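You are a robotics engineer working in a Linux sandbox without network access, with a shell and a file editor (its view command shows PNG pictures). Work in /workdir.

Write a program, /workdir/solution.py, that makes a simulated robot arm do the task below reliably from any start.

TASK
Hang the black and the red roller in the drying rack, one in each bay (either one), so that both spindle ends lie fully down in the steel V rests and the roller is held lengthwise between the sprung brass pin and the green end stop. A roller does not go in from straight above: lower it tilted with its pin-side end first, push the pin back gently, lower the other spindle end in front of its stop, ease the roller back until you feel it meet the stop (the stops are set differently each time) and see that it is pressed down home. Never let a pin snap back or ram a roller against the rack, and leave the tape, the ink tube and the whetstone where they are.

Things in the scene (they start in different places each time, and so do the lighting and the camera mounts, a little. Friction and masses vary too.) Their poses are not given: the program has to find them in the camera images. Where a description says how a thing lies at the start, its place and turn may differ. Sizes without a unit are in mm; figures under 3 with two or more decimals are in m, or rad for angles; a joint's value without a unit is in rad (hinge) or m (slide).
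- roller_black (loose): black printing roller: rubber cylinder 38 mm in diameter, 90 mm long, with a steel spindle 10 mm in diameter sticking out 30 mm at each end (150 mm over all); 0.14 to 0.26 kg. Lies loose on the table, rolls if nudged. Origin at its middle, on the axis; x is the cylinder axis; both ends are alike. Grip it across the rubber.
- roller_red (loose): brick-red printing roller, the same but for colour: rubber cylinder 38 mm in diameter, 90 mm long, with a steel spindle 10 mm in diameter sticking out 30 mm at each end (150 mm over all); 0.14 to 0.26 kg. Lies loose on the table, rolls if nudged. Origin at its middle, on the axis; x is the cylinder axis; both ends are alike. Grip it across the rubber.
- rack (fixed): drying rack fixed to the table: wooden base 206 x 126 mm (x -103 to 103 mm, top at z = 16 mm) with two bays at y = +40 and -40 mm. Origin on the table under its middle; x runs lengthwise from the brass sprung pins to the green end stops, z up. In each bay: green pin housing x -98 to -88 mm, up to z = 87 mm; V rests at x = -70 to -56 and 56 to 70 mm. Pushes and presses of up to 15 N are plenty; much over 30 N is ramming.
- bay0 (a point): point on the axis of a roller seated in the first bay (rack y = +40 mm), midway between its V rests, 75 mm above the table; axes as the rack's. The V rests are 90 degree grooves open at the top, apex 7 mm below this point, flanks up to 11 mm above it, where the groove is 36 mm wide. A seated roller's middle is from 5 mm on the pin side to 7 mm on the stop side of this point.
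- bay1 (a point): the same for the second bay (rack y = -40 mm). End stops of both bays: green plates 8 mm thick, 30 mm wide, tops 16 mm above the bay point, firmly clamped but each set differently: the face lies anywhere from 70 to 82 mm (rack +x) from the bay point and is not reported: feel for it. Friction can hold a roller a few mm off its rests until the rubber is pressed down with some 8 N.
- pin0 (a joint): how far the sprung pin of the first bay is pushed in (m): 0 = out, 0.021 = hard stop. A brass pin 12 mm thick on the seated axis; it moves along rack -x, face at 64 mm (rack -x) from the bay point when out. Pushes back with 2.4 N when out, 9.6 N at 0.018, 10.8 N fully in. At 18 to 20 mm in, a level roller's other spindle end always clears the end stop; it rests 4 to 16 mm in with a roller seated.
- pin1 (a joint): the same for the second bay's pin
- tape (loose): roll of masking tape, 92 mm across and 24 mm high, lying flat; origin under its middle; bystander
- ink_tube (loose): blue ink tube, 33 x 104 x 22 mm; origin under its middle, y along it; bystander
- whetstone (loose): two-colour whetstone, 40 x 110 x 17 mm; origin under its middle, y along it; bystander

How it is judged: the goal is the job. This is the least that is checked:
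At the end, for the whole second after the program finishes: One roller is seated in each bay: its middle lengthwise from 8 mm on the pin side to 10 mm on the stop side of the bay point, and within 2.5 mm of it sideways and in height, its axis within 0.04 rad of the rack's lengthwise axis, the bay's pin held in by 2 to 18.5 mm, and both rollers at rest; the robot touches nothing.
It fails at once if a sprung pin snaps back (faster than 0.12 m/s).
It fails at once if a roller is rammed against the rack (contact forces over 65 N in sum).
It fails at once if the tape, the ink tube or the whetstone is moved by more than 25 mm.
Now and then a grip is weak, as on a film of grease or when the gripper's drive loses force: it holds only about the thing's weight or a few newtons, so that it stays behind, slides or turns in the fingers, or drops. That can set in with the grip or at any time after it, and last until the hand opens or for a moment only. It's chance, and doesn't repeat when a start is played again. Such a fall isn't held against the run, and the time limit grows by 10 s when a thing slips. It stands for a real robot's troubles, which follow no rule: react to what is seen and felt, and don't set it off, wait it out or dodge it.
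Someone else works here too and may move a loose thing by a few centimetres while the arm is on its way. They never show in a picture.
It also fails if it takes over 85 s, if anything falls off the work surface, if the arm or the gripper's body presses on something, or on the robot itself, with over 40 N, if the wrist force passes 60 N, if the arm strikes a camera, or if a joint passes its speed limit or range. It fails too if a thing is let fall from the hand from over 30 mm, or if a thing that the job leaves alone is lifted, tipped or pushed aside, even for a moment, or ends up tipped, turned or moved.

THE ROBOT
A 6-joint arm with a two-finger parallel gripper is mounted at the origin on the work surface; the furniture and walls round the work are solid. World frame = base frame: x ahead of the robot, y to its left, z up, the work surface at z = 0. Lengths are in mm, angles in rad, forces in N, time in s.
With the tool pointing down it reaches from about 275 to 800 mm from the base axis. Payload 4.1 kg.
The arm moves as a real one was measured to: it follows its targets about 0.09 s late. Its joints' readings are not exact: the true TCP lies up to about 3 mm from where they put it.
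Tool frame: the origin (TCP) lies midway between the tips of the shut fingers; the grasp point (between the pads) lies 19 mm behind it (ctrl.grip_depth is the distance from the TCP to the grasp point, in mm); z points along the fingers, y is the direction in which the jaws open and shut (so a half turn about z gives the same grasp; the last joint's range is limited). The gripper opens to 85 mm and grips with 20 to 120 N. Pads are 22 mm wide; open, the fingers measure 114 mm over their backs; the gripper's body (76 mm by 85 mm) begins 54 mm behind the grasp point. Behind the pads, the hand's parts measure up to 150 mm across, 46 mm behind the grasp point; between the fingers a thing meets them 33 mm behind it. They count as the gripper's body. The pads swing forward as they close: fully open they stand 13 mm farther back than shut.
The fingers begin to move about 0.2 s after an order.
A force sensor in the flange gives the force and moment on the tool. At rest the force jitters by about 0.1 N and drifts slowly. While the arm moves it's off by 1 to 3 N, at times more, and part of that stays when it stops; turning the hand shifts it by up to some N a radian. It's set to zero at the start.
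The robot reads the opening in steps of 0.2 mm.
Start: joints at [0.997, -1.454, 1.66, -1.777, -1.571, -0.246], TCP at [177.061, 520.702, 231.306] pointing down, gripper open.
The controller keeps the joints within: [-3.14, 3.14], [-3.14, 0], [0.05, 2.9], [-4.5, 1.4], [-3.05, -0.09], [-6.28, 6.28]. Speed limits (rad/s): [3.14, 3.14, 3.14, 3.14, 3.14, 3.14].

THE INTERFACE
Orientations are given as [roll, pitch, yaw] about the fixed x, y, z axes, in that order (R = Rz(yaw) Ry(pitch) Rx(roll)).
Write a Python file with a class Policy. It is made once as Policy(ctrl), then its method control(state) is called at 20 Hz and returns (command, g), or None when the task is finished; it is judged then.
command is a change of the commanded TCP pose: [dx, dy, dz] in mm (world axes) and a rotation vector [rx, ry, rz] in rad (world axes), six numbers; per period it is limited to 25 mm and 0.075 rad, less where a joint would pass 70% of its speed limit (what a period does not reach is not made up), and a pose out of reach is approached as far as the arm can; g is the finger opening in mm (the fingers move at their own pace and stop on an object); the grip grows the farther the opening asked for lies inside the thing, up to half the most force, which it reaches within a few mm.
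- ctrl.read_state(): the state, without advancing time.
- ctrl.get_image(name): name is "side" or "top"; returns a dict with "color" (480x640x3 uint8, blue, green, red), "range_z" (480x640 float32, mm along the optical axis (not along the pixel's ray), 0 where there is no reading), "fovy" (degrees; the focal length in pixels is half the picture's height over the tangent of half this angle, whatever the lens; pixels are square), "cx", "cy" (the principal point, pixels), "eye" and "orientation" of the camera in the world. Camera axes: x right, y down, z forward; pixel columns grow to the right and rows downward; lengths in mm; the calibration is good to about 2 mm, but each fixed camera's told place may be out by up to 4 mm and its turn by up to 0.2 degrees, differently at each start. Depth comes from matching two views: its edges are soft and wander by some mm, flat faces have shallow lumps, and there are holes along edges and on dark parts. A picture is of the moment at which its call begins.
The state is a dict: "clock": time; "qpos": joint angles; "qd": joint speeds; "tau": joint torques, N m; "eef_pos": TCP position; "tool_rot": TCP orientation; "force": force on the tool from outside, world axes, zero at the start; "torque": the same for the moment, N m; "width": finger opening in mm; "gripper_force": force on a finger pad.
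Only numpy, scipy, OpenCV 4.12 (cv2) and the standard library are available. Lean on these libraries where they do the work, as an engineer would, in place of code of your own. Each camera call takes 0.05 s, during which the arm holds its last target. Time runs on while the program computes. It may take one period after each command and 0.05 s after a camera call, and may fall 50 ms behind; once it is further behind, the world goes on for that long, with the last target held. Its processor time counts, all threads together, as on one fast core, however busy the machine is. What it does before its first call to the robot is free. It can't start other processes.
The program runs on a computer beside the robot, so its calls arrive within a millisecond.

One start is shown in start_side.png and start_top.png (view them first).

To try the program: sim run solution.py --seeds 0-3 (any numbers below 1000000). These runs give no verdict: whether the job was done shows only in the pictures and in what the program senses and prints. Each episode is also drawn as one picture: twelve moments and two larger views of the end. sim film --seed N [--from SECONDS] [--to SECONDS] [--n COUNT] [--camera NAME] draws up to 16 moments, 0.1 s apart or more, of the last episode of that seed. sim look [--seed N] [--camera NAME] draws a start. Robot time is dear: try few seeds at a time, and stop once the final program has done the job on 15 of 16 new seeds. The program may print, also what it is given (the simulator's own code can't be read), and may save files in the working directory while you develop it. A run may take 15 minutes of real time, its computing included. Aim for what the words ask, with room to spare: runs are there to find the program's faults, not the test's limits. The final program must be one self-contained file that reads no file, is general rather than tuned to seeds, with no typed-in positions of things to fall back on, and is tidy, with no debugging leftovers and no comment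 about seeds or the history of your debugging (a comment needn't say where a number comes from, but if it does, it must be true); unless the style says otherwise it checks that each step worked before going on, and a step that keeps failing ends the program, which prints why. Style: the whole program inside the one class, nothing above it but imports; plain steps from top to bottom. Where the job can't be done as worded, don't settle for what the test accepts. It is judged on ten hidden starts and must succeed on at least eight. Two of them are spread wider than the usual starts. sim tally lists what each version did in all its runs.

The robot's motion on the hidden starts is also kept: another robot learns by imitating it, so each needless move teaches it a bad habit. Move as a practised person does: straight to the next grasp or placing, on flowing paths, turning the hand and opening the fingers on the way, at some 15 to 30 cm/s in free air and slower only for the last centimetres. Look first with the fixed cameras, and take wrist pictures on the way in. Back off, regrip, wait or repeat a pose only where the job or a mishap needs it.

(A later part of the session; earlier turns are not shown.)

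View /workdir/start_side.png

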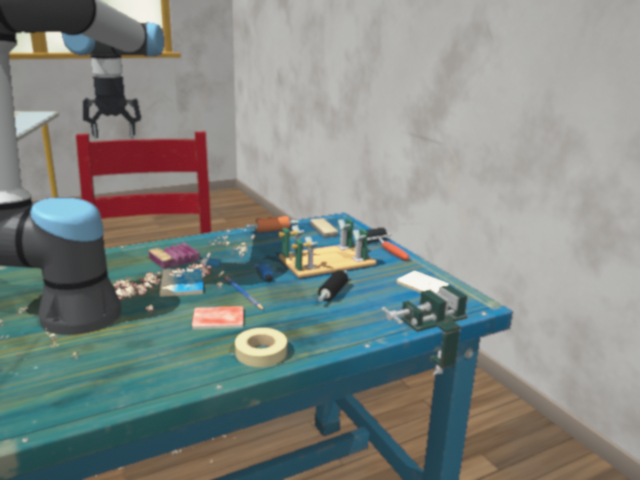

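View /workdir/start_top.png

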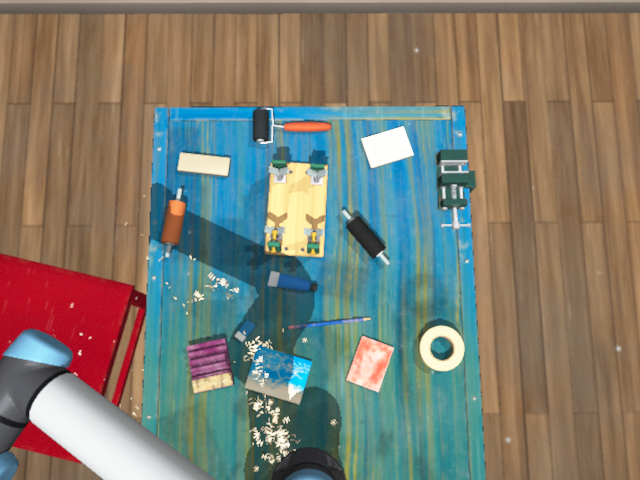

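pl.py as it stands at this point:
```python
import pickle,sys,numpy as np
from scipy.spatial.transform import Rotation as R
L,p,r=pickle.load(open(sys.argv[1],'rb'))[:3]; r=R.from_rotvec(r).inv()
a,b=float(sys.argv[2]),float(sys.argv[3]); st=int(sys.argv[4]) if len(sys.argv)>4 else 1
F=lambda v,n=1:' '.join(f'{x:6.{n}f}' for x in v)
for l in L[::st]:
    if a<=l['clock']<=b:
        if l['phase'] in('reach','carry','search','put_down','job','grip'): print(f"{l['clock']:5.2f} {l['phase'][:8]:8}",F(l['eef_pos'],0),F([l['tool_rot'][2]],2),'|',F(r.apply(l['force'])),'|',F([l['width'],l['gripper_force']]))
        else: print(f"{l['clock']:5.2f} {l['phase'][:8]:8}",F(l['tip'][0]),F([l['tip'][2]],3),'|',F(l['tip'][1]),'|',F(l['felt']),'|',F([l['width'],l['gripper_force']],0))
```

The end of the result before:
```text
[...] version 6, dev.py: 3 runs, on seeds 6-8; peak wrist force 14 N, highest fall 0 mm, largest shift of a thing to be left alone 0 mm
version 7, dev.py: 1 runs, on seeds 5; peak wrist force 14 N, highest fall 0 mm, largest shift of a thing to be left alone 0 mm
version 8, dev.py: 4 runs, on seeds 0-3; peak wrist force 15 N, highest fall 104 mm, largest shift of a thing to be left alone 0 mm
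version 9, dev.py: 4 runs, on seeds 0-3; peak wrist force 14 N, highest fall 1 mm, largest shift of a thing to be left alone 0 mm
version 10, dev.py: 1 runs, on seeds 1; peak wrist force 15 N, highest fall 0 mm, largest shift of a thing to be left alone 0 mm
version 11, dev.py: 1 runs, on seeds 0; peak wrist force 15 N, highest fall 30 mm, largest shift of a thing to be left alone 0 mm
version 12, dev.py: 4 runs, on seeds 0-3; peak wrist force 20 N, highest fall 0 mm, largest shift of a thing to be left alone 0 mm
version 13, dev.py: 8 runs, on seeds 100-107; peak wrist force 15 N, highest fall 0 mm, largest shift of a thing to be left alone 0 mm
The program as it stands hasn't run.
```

```bash
cd /workdir && sed -n 312,510p solution.py
```

```bash
cd /workdir && python3 pl.py logs/L587_-32.pkl 5 14
```

```text
    def regrip(self):
        """Let the rack carry the roller and grip it again, whether it lies level or leans on the stop."""
        while self.tilt > self.LEANING and self.felt()[2] < 5:
            yield from self.nudge(0, 0, 0, -0.012)
        yield from self.release()
        yield from self.shift([self.touch_x - 5, self.bed[0], min(self.bed[1], self.expected[2]) + 1], 0.04, 0.5)
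        self.bed[1] = self.tip[2] - 1
        yield from self.settle()
        yield from self.tare()
        return (yield from self.grip())

    def release(self):
        self.opening = self.AJAR
        yield from self.wait(1.5, until=lambda: self.state["width"] > self.AJAR - 6)
        return None if self.state["width"] > self.AJAR - 6 else "the fingers do not open"

    def put_down(self, spot):
        """Lay a badly held roller back on the table."""
        rot, calm = self.nearest_hand(spot["axis"]), []
        for left in self.travel(spot["centre"] - self.DEPTH * self.UP, rot, creep=(45, 45), height=self.CLEAR_Z + 30):
            if left > 55 or not calm:
                calm = calm[-7:] + [self.state["force"][2]]
            elif self.state["force"][2] > np.mean(calm) + 12:
                self.pos = self.tcp
                break
            yield
        yield from self.settle()
        yield from self.release()

    def search(self, colour):
        """Draw the arm out of the top camera's way until the roller is seen lying still."""
        self.opening = self.AJAR
        bearing = np.arctan2(self.pos[1], self.pos[0])
        lookouts = [[320 * np.cos(b), 320 * np.sin(b), 170] for b in (bearing - 0.25, bearing + 0.6)]
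        for lookout in (*lookouts, self.home):
            level = self.rot.apply([1, 0, 0]) * [1, 1, 0]
            for _ in self.travel(np.array(lookout), self.hand(level / np.linalg.norm(level))):
                yield
            earlier = self.find_roller(self.look("top"), colour)
            for _ in range(15):
                yield
                if not self.note(colour, self.look("top"), self.look("side")):
                    break
                centre = self.rollers[colour]["centre"]
                if earlier and np.linalg.norm((centre - earlier[0])[:2]) < 1.5:
                    return True
                earlier = centre, self.rollers[colour]["axis"]
        return False

    # ----------------------------------------------------------------- moving

    def hand(self, axis):
        """The hand's orientation for a grip from above across a roller with this axis."""
        down = axis * axis[2] - self.UP
        down /= np.linalg.norm(down)
        return Rotation.from_matrix(np.column_stack([axis, np.cross(down, axis), down]))

    def nearest_hand(self, axis):
        """Of the two such grips, the one that needs less turning."""
        return self.hand(axis if axis @ self.rot.apply([1, 0, 0]) > 0 else -axis)

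    def in_bay(self, tip, tilt):
        """The hand's pose that puts the held roller's tip and tilt as given."""
        axis = (self.rack_rot * Rotation.from_euler("yz", [-tilt, self.yaw])).apply([1, 0, 0])
        rot = self.hand(self.flip * axis)
        return self.bay + self.rack_rot.apply(tip) + self.HALF * axis + rot.apply([0, 0, self.DEPTH]), rot

    def nudge(self, dx, dy, dz, dtilt=0.0):
        self.tip, self.tilt = self.tip + [dx, dy, dz], self.tilt + dtilt
        self.pos, self.rot = self.in_bay(self.tip, self.tilt)
        yield

    def shift(self, tip, tilt, seconds):
        count = round(seconds / self.PERIOD)
        step = np.r_[tip - self.tip, tilt - self.tilt] / count
        for _ in range(count):
            yield from self.nudge(*step)

    def travel(self, goal, rot, creep=(0, 0), height=CLEAR_Z):
        """Arc over everything on the table to the goal, leaving and arriving vertically when low."""
        points = []
        if np.linalg.norm((goal - self.pos)[:2]) > 3:
            points += [[*self.pos[:2], z] for z in (height - 60, height) if z > self.pos[2] + 10]
            points += [[*goal[:2], z] for z in (height, height - 60) if z > goal[2] + 10]
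        return self.glide(points + [goal], rot, creep, low=min(height - 35, max(self.pos[2], goal[2])))

    def glide(self, points, rot, creep=(0, 0), low=0.0):
        """Follow a spline, turning the hand on the part above the height low; yields the way left.

        creep is the length of the slow last stretch and the speed on it.
        """
        points = np.array([self.pos, *points], float)
        degree = min(2, len(points) - 1)
        knots = np.r_[[0] * degree, np.linspace(0, 1, len(points) - degree + 1), [1] * degree]
        path = BSpline(knots, points, degree)(np.linspace(0, 1, 160))
        gaps = np.linalg.norm(np.diff(path, axis=0), axis=1) + 1e-6
        arc = np.r_[0, np.cumsum(gaps)]

        start, swing = self.rot, (rot * self.rot.inv()).as_rotvec()
        high = arc[path[:, 2] >= max(low, 100)]
        first, last = (high[0], min(high[-1], arc[-1] - 10)) if len(high) and np.ptp(high) > 20 else (0, arc[-1])
        turned = np.clip((arc - first) / (last - first), 0, 1)
        turned = turned ** 2 * (3 - 2 * turned)

        heading = np.diff(path, axis=0) / gaps[:, None]
        bend = np.r_[0, np.linalg.norm(np.diff(heading, axis=0), axis=1) / gaps[1:], 0]
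        twist = np.linalg.norm(swing) * np.gradient(turned, arc)
        speed = np.minimum(np.sqrt(1000 / (bend + 1e-6)), 1.25 / (twist + 1e-6)).clip(max=280)
        speed = np.where(arc > arc[-1] - creep[0], np.minimum(speed, creep[1]), speed)
        speed[[0, -1]] = 10
        for i in range(1, len(arc)):
            speed[i] = min(speed[i], np.sqrt(speed[i - 1] ** 2 + 2 * 800 * gaps[i - 1]))
        for i in range(len(arc) - 2, -1, -1):
            speed[i] = min(speed[i], np.sqrt(speed[i + 1] ** 2 + 2 * 600 * gaps[i]))
        times = np.r_[0, np.cumsum(2 * gaps / (speed[1:] + speed[:-1]))]

        t, clock = 0.0, self.state["clock"] - self.PERIOD
        while t < times[-1]:
            t, clock = t + min(self.state["clock"] - clock, 2 * self.PERIOD), self.state["clock"]
            self.pos = np.array([np.interp(t, times, c) for c in path.T])
            self.rot = Rotation.from_rotvec(swing * np.interp(t, times, turned)) * start
            yield arc[-1] - np.interp(t, times, arc)

    def brake(self):
        self.pos, self.rot = self.sent
        yield from self.wait(0.15)

    def settle(self):
        """Let the arm catch up in free air, and make up any motion that the controller cut short."""
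        def there():
            return np.linalg.norm(self.tcp - self.pos) < 0.7 and (self.tcp_rot * self.rot.inv()).magnitude() < 0.005

        for _ in range(2):
            yield
            yield from self.wait(0.4, until=there)
            if there():
                return
            self.sent = self.tcp, self.tcp_rot

    def wait(self, seconds, until=lambda: False):
        end = self.state["clock"] + seconds
        while self.state["clock"] < end - 0.01 and not until():
            yield

    # ---------------------------------------------------------------- feeling

    def holding(self):
        return self.opening == self.SHUT and 30 < self.state["width"] < 44

    def wrench(self):
        return self.rack_rot.inv().apply([self.state["force"], self.state["torque"]])

    def tare(self):
        samples = []
        for _ in range(3):
            yield
            samples.append(self.wrench())
        self.zero = np.mean(samples, axis=0)

    def felt(self):
        """The force on the roller along the rack, across it and up."""
        return (self.wrench() - self.zero)[0]

    def lean(self):
        """The force along and across, from the moment: far less noisy, but it drifts as the tilt changes."""
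        moment = (self.wrench() - self.zero)[1] / self.LEVER
        return -moment[1], moment[0]

    def felt_tilt(self):
        return np.arcsin(self.tcp_rot.apply([self.flip, 0, 0])[2])

    def felt_tip(self):
        """Where the tip is by the joints' readings."""
        tip = self.tcp - self.tcp_rot.apply([self.flip * self.HALF, 0, self.DEPTH])
        return self.rack_rot.inv().apply(tip - self.bay)

    def side_forces(self):
        """The sideways forces on the roller at the pin-side and at the far V rest."""
        twist = (self.wrench() - self.zero)[1, 2] / 0.126
        return self.lean()[1] / 2 + np.array([-twist, twist])

    def centre_ends(self):
        """Let each end yield sideways to its V: turns the roller, and returns the tip's step."""
        near, far = 0.8 * self.give(self.side_forces(), 0.5)
        self.yaw = np.clip(self.yaw + (far - near) / 126, -0.04, 0.04)
        return near

    def give(self, force, slack):
        """The sideways step that yields to a force beyond the slack."""
        return np.clip(0.09 * (force - np.clip(force, -slack, slack)), -0.4, 0.4)

    # ----------------------------------------------------------------- seeing

    def look(self, name):
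        """Take a picture. A camera's first picture also levels its mount on the table's plane."""
        view = self.ctrl.get_image(name)
        view["focal"] = 240 / np.tan(np.radians(view["fovy"]) / 2)
        if name not in self.mounts:
            eye = view["eye"] = np.array(view["eye"], float)
```

```text
 5.01 carry       588     71    140   0.36 |    2.2   -0.1   -0.1 |   36.2   60.0
 5.06 carry       590     64    139   0.30 |    2.4   -1.1   -0.5 |   36.2   60.0
 5.11 carry       593     57    138   0.24 |    2.1   -0.5   -1.3 |   36.2   60.0
 5.16 carry       596     49    137   0.18 |    1.4   -0.5   -0.3 |   36.2   60.0
 5.21 carry       599     40    135   0.12 |    2.1   -0.4   -0.9 |   36.2   60.0
 5.26 carry       602     31    132   0.06 |    1.4   -0.4    0.1 |   36.2   60.0
 5.31 carry       605     23    127   0.02 |    1.9   -2.0    0.1 |   36.2   60.0
 5.36 carry       607     17    122  -0.01 |    2.9   -2.1   -1.0 |   36.2   60.0
 5.41 carry       609     12    116  -0.03 |    1.8   -2.6   -0.7 |   36.2   60.0
 5.46 carry       610     10    111  -0.03 |    2.0   -2.4   -2.1 |   36.2   60.0
 5.51 carry       610      8    107  -0.04 |    1.7   -2.0   -1.1 |   36.2   60.0
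 5.56 carry       610      8    104  -0.04 |    1.7   -1.5   -1.6 |   36.2   60.0
 5.61 settle    -53.0    0.0   15.0  0.300 |  -53.3    0.1   16.8 |    0.0    0.0    0.0    0.0    0.0 |     36     60
 5.66 tare      -53.0    0.0   15.0  0.300 |  -53.3    0.0   15.4 |    0.0    0.0    0.0    0.0    0.0 |     36     60
 5.71 tare      -53.0    0.0   15.0  0.300 |  -53.3    0.0   14.8 |    0.0    0.0    0.0    0.0    0.0 |     36     60
 5.76 tare      -53.0    0.0   15.0  0.300 |  -53.2    0.0   14.8 |    0.0    0.0    0.0    0.0    0.0 |     36     60
 5.81 find_pin  -53.6    0.0   13.5  0.300 |  -53.2    0.0   14.8 |   -0.2    0.2    0.1    0.0    0.0 |     36     60
 5.86 find_pin  -54.2    0.0   12.0  0.300 |  -53.2    0.0   14.7 |    0.1   -0.2    1.0    0.2   -0.0 |     36     60
 5.91 find_pin  -54.8    0.0   10.5  0.300 |  -53.4    0.0   14.0 |    0.1   -0.5    0.3    0.2   -0.1 |     36     60
 5.96 find_pin  -55.4    0.0    9.0  0.300 |  -54.0    0.0   12.7 |    0.3   -0.1    0.4    0.1   -0.1 |     36     60
 6.01 find_pin  -56.0    0.0    7.5  0.300 |  -54.6    0.0   11.2 |   -0.3   -0.6    0.3   -0.0   -0.1 |     36     60
 6.06 find_pin  -56.6    0.0    6.0  0.300 |  -55.2    0.0    9.7 |    0.2   -1.6    0.3    0.1   -0.1 |     36     60
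 6.11 find_pin  -57.2    0.0    4.5  0.300 |  -55.8    0.0    8.2 |    0.6   -0.8   -0.4    0.1   -0.1 |     36     60
 6.16 find_pin  -57.8    0.0    4.0  0.300 |  -56.4    0.0    6.7 |    0.9   -1.3   -0.1    0.2   -0.1 |     36     60
 6.21 find_pin  -58.8    0.0    4.0  0.300 |  -57.0    0.0    5.2 |    0.7   -0.6   -0.8    0.1   -0.1 |     36     60
 6.26 find_pin  -59.8    0.0    4.0  0.300 |  -57.7    0.0    4.3 |    0.2   -0.6   -1.1    0.1   -0.1 |     36     60
 6.31 find_pin  -60.8    0.0    4.0  0.300 |  -58.5    0.0    3.9 |    0.1   -0.5   -0.3    0.0   -0.0 |     36     60
 6.36 find_pin  -61.8    0.0    4.0  0.300 |  -59.4    0.0    3.8 |    0.3   -0.3   -1.0    0.1   -0.0 |     36     60
 6.41 find_pin  -62.8    0.0    4.0  0.300 |  -60.4    0.0    3.8 |    0.4   -0.4   -0.6    0.1   -0.0 |     36     60
 6.46 find_pin  -63.8    0.0    4.0  0.300 |  -61.4    0.0    3.8 |   -0.1   -0.3   -0.4    0.1    0.0 |     36     60
 6.51 find_pin  -64.8    0.0    4.0  0.300 |  -62.4    0.0    3.8 |   -0.0   -0.7   -0.7    0.1   -0.0 |     36     60
 6.56 find_pin  -65.8    0.0    4.0  0.300 |  -63.4    0.0    3.8 |    0.1   -0.7   -1.2    0.2   -0.0 |     36     60
 6.61 find_pin  -66.8    0.0    4.0  0.300 |  -64.4    0.0    3.8 |   -0.3   -0.5   -0.8    0.1   -0.1 |     36     60
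 6.66 find_pin  -66.9    0.0    3.8  0.300 |  -65.4    0.0    3.8 |    1.7   -0.6   -0.7    2.2   -0.1 |     36     60
 6.71 find_pin  -66.9    0.0    3.8  0.300 |  -66.1    0.0    4.0 |    2.6   -0.8   -0.0    2.9   -0.1 |     36     60
 6.76 find_pin  -66.9    0.0    3.8  0.300 |  -66.5    0.0    3.9 |    2.8   -0.8   -0.2    3.1   -0.2 |     36     60
 6.81 bed_tip   -65.6    0.0    3.2  0.300 |  -66.7    0.0    3.9 |    3.1   -0.3    0.2    3.2   -0.1 |     36     60
 6.86 bed_tip   -64.3    0.0    2.5  0.300 |  -66.6    0.0    3.8 |    2.3   -0.6    0.3    2.5   -0.1 |     36     60
 6.91 bed_tip   -63.0    0.0    2.0  0.300 |  -65.9    0.1    3.5 |    1.7   -0.8    1.2    2.4    0.1 |     36     60
 6.96 bed_tip   -62.5    0.0    1.4  0.300 |  -64.9    0.0    2.9 |    0.4   -0.4   -0.3    0.1   -0.0 |     36     60
 7.01 bed_tip   -62.5    0.0    0.7  0.300 |  -63.9    0.1    2.2 |    0.6   -0.4   -0.1    0.1   -0.1 |     36     60
 7.06 bed_tip   -62.5    0.1    0.1  0.300 |  -63.0    0.1    1.6 |   -0.4   -0.3    1.0   -0.3    0.5 |     36     60
 7.11 bed_tip   -62.5    0.1   -0.2  0.300 |  -62.7    0.1    1.0 |   -1.0    0.1    2.1   -0.5    0.8 |     36     60
 7.16 bed_tip   -62.5    0.2   -0.5  0.300 |  -62.6    0.1    0.4 |   -1.3    0.3    3.2   -0.2    0.9 |     36     60
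 7.21 bed_tip   -62.5    0.3   -0.5  0.300 |  -62.5    0.2    0.0 |   -1.0    0.8    4.2   -0.1    1.2 |     36     60
 7.26 bed_tip   -62.5    0.4   -0.5  0.300 |  -62.4    0.3   -0.2 |   -0.7    0.9    4.5   -0.1    1.2 |     36     60
 7.31 bed_tip   -62.5    0.5   -0.5  0.300 |  -62.4    0.4   -0.4 |   -0.9    1.2    4.5   -0.1    1.4 |     36     60
 7.36 bed_tip   -62.5    0.6   -0.5  0.300 |  -62.4    0.4   -0.4 |   -1.1    1.4    4.5   -0.1    1.5 |     36     60
 7.41 bed_tip   -62.5    0.7   -0.5  0.300 |  -62.4    0.5   -0.4 |   -1.0    1.1    4.3   -0.1    1.3 |     36     60
 7.46 bed_tip   -62.5    0.8   -0.6  0.300 |  -62.4    0.6   -0.4 |   -0.9    1.0    3.9   -0.0    1.1 |     36     60
 7.51 bed_tip   -62.5    0.8   -0.8  0.300 |  -62.4    0.7   -0.4 |   -0.8    0.5    3.4   -0.0    1.0 |     36     60
 7.56 bed_tip   -62.5    0.9   -1.0  0.300 |  -62.4    0.8   -0.5 |   -0.9    1.1    3.5    0.1    1.2 |     36     60
 7.61 bed_tip   -62.5    1.0   -1.1  0.300 |  -62.4    0.9   -0.6 |   -0.7    1.3    3.8    0.2    1.2 |     36     60
 7.66 bed_tip   -62.5    1.1   -1.1  0.300 |  -62.4    1.0   -0.8 |   -0.7    1.1    4.3    0.3    1.2 |     36     60
 7.71 bed_tip   -62.5    1.2   -1.2  0.300 |  -62.4    1.1   -0.9 |   -0.5    1.1    4.0    0.3    1.4 |     36     60
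 7.76 bed_tip   -62.5    1.3   -1.3  0.300 |  -62.4    1.2   -1.0 |   -0.2    1.3    3.8    0.4    1.2 |     36     60
 7.81 bed_tip   -62.5    1.4   -1.4  0.300 |  -62.4    1.3   -1.1 |   -0.1    0.9    3.9    0.3    1.1 |     36     60
 7.86 bed_tip   -62.5    1.5   -1.5  0.300 |  -62.4    1.4   -1.1 |   -0.2    1.1    3.7    0.3    1.3 |     36     60
 7.91 bed_tip   -62.5    1.6   -1.6  0.300 |  -62.4    1.4   -1.2 |   -0.2    1.2    3.8    0.4    1.2 |     36     60
 7.96 bed_tip   -62.5    1.7   -1.8  0.300 |  -62.4    1.5   -1.3 |    0.1    1.3    3.8    0.5    1.2 |     36     60
 8.01 bed_tip   -62.5    1.8   -1.9  0.300 |  -62.4    1.6   -1.4 |   -0.1    1.1    3.9    0.4    1.3 |     36     60
 8.06 bed_tip   -62.5    1.9   -2.0  0.300 |  -62.3    1.7   -1.6 |    0.2    0.8    3.9    0.5    1.3 |     36     60
 8.11 bed_tip   -62.5    2.0   -2.1  0.300 |  -62.4    1.8   -1.7 |    0.1    1.2    3.7    0.5    1.4 |     36     60
 8.16 bed_tip   -62.5    2.1   -2.2  0.300 |  -62.4    1.9   -1.7 |    0.2    1.2    4.0    0.6    1.2 |     36     60
 8.21 bed_tip   -62.5    2.2   -2.3  0.300 |  -62.4    2.0   -1.9 |   -0.1    0.9    3.9    0.5    1.4 |     36     60
 8.26 bed_tip   -62.5    2.3   -2.4  0.300 |  -62.4    2.1   -2.0 |    0.3    1.2    4.0    0.5    1.3 |     36     60
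 8.31 bed_tip   -62.5    2.4   -2.4  0.300 |  -62.4    2.2   -2.1 |    0.5    1.1    4.0    0.5    1.1 |     36     60
 8.36 bed_tip   -62.5    2.5   -2.5  0.300 |  -62.3    2.3   -2.2 |    0.3    1.2    3.8    0.5    1.4 |     36     60
 8.41 bed_tip   -62.5    2.5   -2.6  0.300 |  -62.3    2.4   -2.3 |    0.5    0.9    4.0    0.5    1.2 |     36     60
 8.46 bed_tip   -62.5    2.6   -2.7  0.300 |  -62.3    2.5   -2.3 |    0.2    1.1    4.0    0.4    1.3 |     36     60
 8.51 bed_tip   -62.5    2.7   -2.8  0.300 |  -62.3    2.6   -2.4 |    0.6    1.1    3.8    0.5    1.2 |     36     60
 8.56 bed_tip   -62.5    2.8   -2.9  0.300 |  -62.3    2.7   -2.5 |    0.4    1.0    4.1    0.5    1.2 |     36     60
 8.61 bed_tip   -62.5    2.9   -3.0  0.300 |  -62.3    2.8   -2.6 |    0.1    0.7    3.8    0.5    1.3 |     36     60
 8.66 bed_tip   -62.5    3.0   -3.1  0.300 |  -62.4    2.9   -2.7 |    0.1    0.9    3.7    0.5    1.2 |     36     60
 8.71 bed_tip   -62.5    3.1   -3.2  0.300 |  -62.4    3.0   -2.8 |    0.1    1.1    4.0    0.5    1.1 |     36     60
 8.76 bed_tip   -62.5    3.2   -3.3  0.300 |  -62.4    3.1   -2.9 |    0.2    0.8    4.0    0.5    1.2 |     36     60
 8.81 bed_tip   -62.5    3.3   -3.4  0.300 |  -62.3    3.2   -3.0 |    0.1    0.8    3.9    0.5    1.2 |     36     60
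 8.86 bed_tip   -62.5    3.4   -3.4  0.300 |  -62.3    3.2   -3.1 |   -0.1    0.3    4.1    0.5    1.0 |     36     60
 8.91 bed_tip   -62.5    3.4   -3.6  0.300 |  -62.3    3.3   -3.2 |   -0.2    0.0    3.8    0.5    0.7 |     36     60
 8.96 bed_tip   -62.5    3.4   -3.6  0.300 |  -62.3    3.3   -3.2 |   -0.4   -0.2    4.0    0.5    0.3 |     36     60
 9.01 bed_tip   -62.5    3.4   -3.7  0.300 |  -62.3    3.4   -3.3 |    0.1   -0.2    4.1    0.6    0.2 |     36     60
 9.06 push_pin  -64.0    3.4   -2.5  0.292 |  -62.3    3.4   -3.4 |   -0.1   -0.4    4.5    0.6    0.2 |     36     60
 9.11 push_pin  -65.5    3.4   -1.3  0.284 |  -62.4    3.4   -3.4 |    2.1   -0.2    4.3    2.7    0.5 |     36     60
 9.16 push_pin  -67.0    3.4   -0.1  0.276 |  -63.2    3.4   -2.7 |    2.2    0.6    3.6    2.7    0.7 |     36     60
 9.21 push_pin  -68.5    3.4    0.4  0.268 |  -64.6    3.5   -1.8 |    4.5    0.1    1.1    4.5    0.4 |     36     60
 9.26 push_pin  -70.0    3.4    0.4  0.260 |  -66.0    3.4   -0.8 |    3.8   -0.2   -1.4    3.9    0.1 |     36     60
 9.31 push_pin  -71.5    3.4    0.4  0.252 |  -67.5    3.4   -0.1 |    3.7    0.2   -2.1    4.1    0.1 |     36     60
 9.36 push_pin  -73.0    3.4    0.4  0.244 |  -69.0    3.4    0.3 |    4.7   -0.9   -2.4    4.8   -0.1 |     36     60
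 9.41 push_pin  -74.5    3.4    0.4  0.236 |  -70.4    3.4    0.3 |    5.1   -1.0   -2.6    5.4   -0.3 |     36     60
 9.46 push_pin  -76.0    3.4    0.4  0.228 |  -71.9    3.4    0.4 |    5.6   -1.2   -2.4    6.0   -0.4 |     36     60
 9.51 push_pin  -77.5    3.4    0.4  0.220 |  -73.4    3.4    0.4 |    6.5   -1.1   -3.1    6.7   -0.4 |     36     60
 9.56 push_pin  -79.0    3.4    0.4  0.212 |  -74.8    3.4    0.4 |    6.7   -0.8   -2.4    7.3   -0.5 |     36     60
 9.61 push_pin  -80.5    3.4    0.4  0.204 |  -76.3    3.3    0.5 |    7.7   -1.5   -2.8    8.0   -0.6 |     36     60
 9.66 push_pin  -81.8    3.4    0.4  0.196 |  -77.7    3.3    0.5 |    8.6   -1.3   -2.6    8.7   -0.8 |     36     60
 9.71 push_pin  -83.0    3.4    0.4  0.190 |  -79.1    3.3    0.5 |    9.1   -1.3   -3.0    9.2   -0.9 |     36     60
 9.76 push_pin  -84.0    3.4    0.4  0.190 |  -80.5    3.3    0.6 |    9.5   -0.8   -3.3    9.9   -1.0 |     36     60
 9.81 push_pin  -84.6    3.4    0.4  0.190 |  -81.6    3.3    0.6 |   10.1   -1.3   -2.6   10.5   -1.0 |     36     60
 9.86 push_pin  -85.0    3.4    0.4  0.190 |  -82.6    3.2    0.6 |    9.7   -1.6   -2.8   10.7   -1.2 |     36     60
 9.91 push_pin  -85.3    3.4    0.4  0.190 |  -83.4    3.2    0.6 |   10.2   -1.8   -2.5   11.0   -1.6 |     36     60
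 9.96 lower_en  -85.3    3.4    0.4  0.174 |  -84.0    3.2    0.7 |   10.7   -2.6   -2.6   11.3   -1.8 |     36     60
10.01 lower_en  -85.3    3.4    0.4  0.158 |  -84.4    3.3    0.7 |   10.2   -2.5   -1.9   11.2   -1.8 |     36     60
10.06 lower_en  -85.3    3.4    0.4  0.142 |  -84.7    3.3    0.7 |   11.1   -2.4   -2.8   11.5   -1.5 |     36     60
10.11 lower_en  -85.3    3.4    0.4  0.126 |  -84.7    3.3    0.6 |   10.4   -2.3   -2.3   11.3   -1.2 |     36     60
10.16 lower_en  -85.3    3.4    0.4  0.110 |  -84.7    3.2    0.6 |   11.0   -1.8   -2.3   11.5   -1.2 |     36     60
10.21 lower_en  -85.3    3.4    0.4  0.094 |  -84.6    3.2    0.6 |   10.4   -1.2   -2.4   11.6   -1.1 |     36     60
10.26 lower_en  -85.3    3.4    0.4  0.078 |  -84.6    3.2    0.6 |    9.6   -1.6   -2.0   11.6   -1.1 |     36     60
10.31 lower_en  -85.3    3.4    0.4  0.062 |  -84.6    3.2    0.6 |   10.1   -1.7   -2.5   11.7   -1.2 |     36     60
10.36 lower_en  -85.3    3.4    0.4  0.046 |  -84.6    3.2    0.6 |   10.0   -2.1   -2.5   11.8   -1.1 |     36     60
10.41 lower_en  -85.3    3.4    0.4  0.030 |  -84.6    3.3    0.6 |   10.6   -1.7   -2.1   12.0   -1.1 |     36     60
10.46 lower_en  -85.3    3.4    0.4  0.019 |  -84.6    3.3    0.6 |   10.0   -1.8   -1.4   12.1   -1.2 |     36     60
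10.51 lower_en  -85.3    3.4    0.4  0.013 |  -84.5    3.2    0.6 |   10.6   -2.1   -2.1   12.2   -1.1 |     36     60
10.56 lower_en  -85.3    3.4    0.4  0.007 |  -84.5    3.2    0.6 |   10.2   -1.6   -2.5   12.3   -0.9 |     36     60
10.61 lower_en  -85.3    3.4    0.4  0.001 |  -84.5    3.2    0.6 |   10.0   -1.5   -1.5   12.3   -0.7 |     36     61
10.66 lower_en  -85.3    3.4    0.4  0.027 |  -84.4    3.3    0.7 |    6.5    0.2    6.5    9.4    0.8 |     36     61
10.71 lower_en  -85.3    3.4    0.4  0.027 |  -84.2    3.4    1.0 |    7.6    0.9    3.6    9.1    1.7 |     36     61
10.76 lower_en  -85.3    3.4    0.4  0.027 |  -84.3    3.3    0.7 |   11.1   -1.5   -2.1   13.1   -1.0 |     36     61
10.81 lower_en  -85.3    3.4    0.4  0.027 |  -84.5    3.3    0.6 |   10.6   -1.5   -2.7   12.6   -1.3 |     36     61
10.86 lower_en  -85.3    3.4    0.4  0.027 |  -84.6    3.2    0.7 |   10.7   -1.6   -2.6   12.7   -1.2 |     36     61
10.91 lower_en  -85.3    3.4    0.4  0.027 |  -84.6    3.2    0.7 |   10.6   -1.8   -2.5   12.6   -1.2 |     36     61
10.96 meet_sto  -84.7    3.3    0.4  0.027 |  -84.6    3.2    0.7 |   10.4   -1.8   -2.7   12.5   -1.1 |     36     61
11.01 meet_sto  -84.1    3.3    0.4  0.027 |  -84.5    3.2    0.6 |   10.0   -1.7   -2.8   12.2   -1.1 |     36     61
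11.06 meet_sto  -83.5    3.2    0.4  0.027 |  -84.2    3.2    0.6 |    9.9   -1.9   -2.7   12.1   -0.8 |     36     61
11.11 meet_sto  -82.9    3.2    0.4  0.027 |  -83.7    3.2    0.6 |    9.5   -0.9   -1.9   11.8   -0.3 |     36     61
11.16 meet_sto  -82.3    3.2    0.4  0.027 |  -83.2    3.2    0.6 |    9.4   -0.4   -2.0   11.4    0.2 |     36     61
11.21 meet_sto  -81.7    3.2    0.4  0.027 |  -82.6    3.2    0.6 |    8.8   -0.7   -2.1   11.2    0.3 |     36     61
11.26 meet_sto  -81.1    3.2    0.4  0.027 |  -82.0    3.2    0.6 |    8.7   -0.5   -2.2   10.9    0.4 |     36     61
11.31 meet_sto  -81.1    3.2    0.4  0.027 |  -81.6    3.2    0.5 |    1.2   -0.6    3.2    3.4    0.4 |     36     61
11.36 press_ho  -81.8    3.2    0.2  0.027 |  -81.4    3.3    0.6 |   -6.0   -0.8    7.8   -3.1    0.4 |     36     61
11.41 press_ho  -81.9    3.2    0.1  0.027 |  -81.4    3.2    0.6 |   -6.0   -0.6    7.9   -3.4    0.3 |     36     61
11.46 press_ho  -81.9    3.2   -0.2  0.027 |  -81.5    3.2    0.6 |   -1.4   -0.5    5.6    1.0    0.1 |     36     61
11.51 press_ho  -81.9    3.2   -0.4  0.027 |  -81.5    3.2    0.5 |   -0.4   -1.1    6.9    1.9    0.1 |     36     61
11.56 press_ho  -81.9    3.2   -0.5  0.027 |  -81.5    3.2    0.4 |   -1.8   -0.7    9.9    0.8    0.0 |     36     61
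11.61 press_ho  -82.0    3.2   -0.6  0.027 |  -81.5    3.2    0.3 |   -3.1   -0.5   12.4   -0.4    0.1 |     36     62
11.66 press_ho  -82.0    3.2   -0.6  0.027 |  -81.5    3.2    0.3 |   -3.4   -0.4   13.2   -0.9    0.2 |     36     62
11.71 press_ho  -82.0    3.2   -0.7  0.027 |  -81.5    3.2    0.2 |   -3.3   -0.9   13.6   -0.8    0.2 |     36     62
11.76 press_ho  -82.1    3.2   -0.8  0.027 |  -81.5    3.1    0.2 |   -2.9   -0.6   13.2   -0.5    0.1 |     36     62
11.81 press_ho  -82.1    3.2   -0.8  0.027 |  -81.5    3.1    0.1 |   -2.8   -0.8   14.3   -0.6    0.3 |     36     62
11.86 press_ho  -82.1    3.2   -0.8  0.027 |  -81.5    3.2    0.1 |   -2.7   -0.5   14.1   -0.2    0.3 |     36     62
11.91 release   -82.1    3.2   -0.8  0.027 |  -81.5    3.2    0.1 |   -2.1   -0.6   13.5    0.2    0.2 |     36     62
11.96 release   -82.1    3.2   -0.8  0.027 |  -81.5    3.2    0.0 |   -2.3   -0.5   14.0    0.2    0.3 |     36     62
12.01 release   -82.1    3.2   -0.8  0.027 |  -81.5    3.2    0.1 |   -2.1   -0.5   14.1    0.2    0.2 |     36     62
12.06 release   -82.1    3.2   -0.8  0.027 |  -81.5    3.2    0.0 |   -2.2   -0.5   14.1    0.3    0.3 |     36     62
12.11 release   -82.1    3.2   -0.8  0.027 |  -81.5    3.1    0.0 |   -2.0   -0.5   14.0    0.2    0.3 |     36     62
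12.16 release   -82.1    3.2   -0.8  0.027 |  -81.9    3.2   -0.4 |    0.5   -1.2    1.1    2.1   -0.1 |     42      0
12.21 reach       582     12     63  -0.04 |    2.2   -1.9    0.8 |   49.5    0.0
12.26 reach       582     12     63  -0.04 |    2.4   -2.2    0.0 |   53.7    0.0
12.31 reach       581     12     64  -0.04 |    2.3   -1.7   -0.9 |   54.1    0.0
12.36 reach       581     12     67  -0.04 |    3.0   -1.7   -1.3 |   54.1    0.0
12.41 reach       581     12     71  -0.04 |    2.8   -0.6   -0.6 |   54.1    0.0
12.46 reach       581     12     77  -0.04 |    2.0   -1.5   -1.8 |   54.1    0.0
12.51 reach       581     12     85  -0.04 |    2.8   -1.4    0.1 |   54.1    0.0
12.56 reach       582     12     94  -0.04 |    2.4   -1.2    0.7 |   54.1    0.0
12.61 reach       582     12    102  -0.04 |    1.8   -1.9    1.0 |   54.1    0.0
12.66 reach       582     12    109  -0.03 |    2.4   -1.4    1.6 |   54.1    0.0
12.71 reach       581     11    114  -0.03 |    4.1    0.1    0.9 |   54.1    0.0
12.76 reach       578      7    119  -0.02 |    3.5    0.2    0.7 |   59.8    0.0
12.81 reach       574      2    124  -0.01 |    2.8    0.4    0.5 |   63.8    0.0
12.86 reach       568     -5    128   0.00 |    2.9    0.5    1.6 |   63.9    0.0
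12.91 reach       561    -15    131   0.03 |    2.6    0.4    1.0 |   63.9    0.0
12.96 reach       554    -25    133   0.06 |    2.4   -0.2    1.2 |   63.9    0.0
13.01 reach       545    -36    135   0.10 |    3.3   -1.4    0.8 |   63.9    0.0
13.06 reach       537    -47    137   0.14 |    3.8   -1.1    0.8 |   63.9    0.0
13.11 reach       528    -58    138   0.19 |    2.9   -0.2    0.4 |   63.9    0.0
13.16 reach       520    -69    139   0.24 |    2.0   -0.5    1.7 |   63.9    0.0
13.21 reach       512    -81    139   0.30 |    2.6   -0.8    0.5 |   63.9    0.0
13.26 reach       503    -92    140   0.36 |    2.9   -0.2    1.4 |   63.9    0.0
13.31 reach       495   -103    140   0.42 |    1.5   -0.6    0.1 |   63.9    0.0
13.36 reach       486   -114    140   0.48 |    1.4    1.0   -0.3 |   63.9    0.0
13.41 reach       478   -125    140   0.54 |    1.1    0.9    1.0 |   63.9    0.0
13.46 reach       469   -136    140   0.60 |    1.2   -0.1    0.3 |   63.9    0.0
13.51 reach       461   -148    140   0.66 |    1.9    0.1    0.6 |   63.9    0.0
13.56 reach       452   -159    139   0.72 |    1.2    0.1    0.3 |   63.9    0.0
13.61 reach       444   -170    138   0.77 |    0.4    1.0   -0.1 |   63.9    0.0
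13.66 reach       435   -181    137   0.82 |    0.4    0.1   -0.2 |   63.9    0.0
13.71 reach       427   -192    136   0.87 |    0.0    0.3    1.6 |   63.9    0.0
13.76 reach       419   -203    134   0.91 |    1.3   -0.3    1.7 |   63.9    0.0
13.81 reach       411   -213    132   0.95 |    0.4   -0.1   -0.2 |   63.9    0.0
13.86 reach       404   -222    130   0.97 |    1.1   -0.7    0.3 |   63.9    0.0
13.91 reach       398   -230    127   0.99 |    0.0   -0.2    1.0 |   63.9    0.0
13.96 reach       393   -237    123   1.00 |   -0.1   -0.4    1.3 |   63.9    0.0
```

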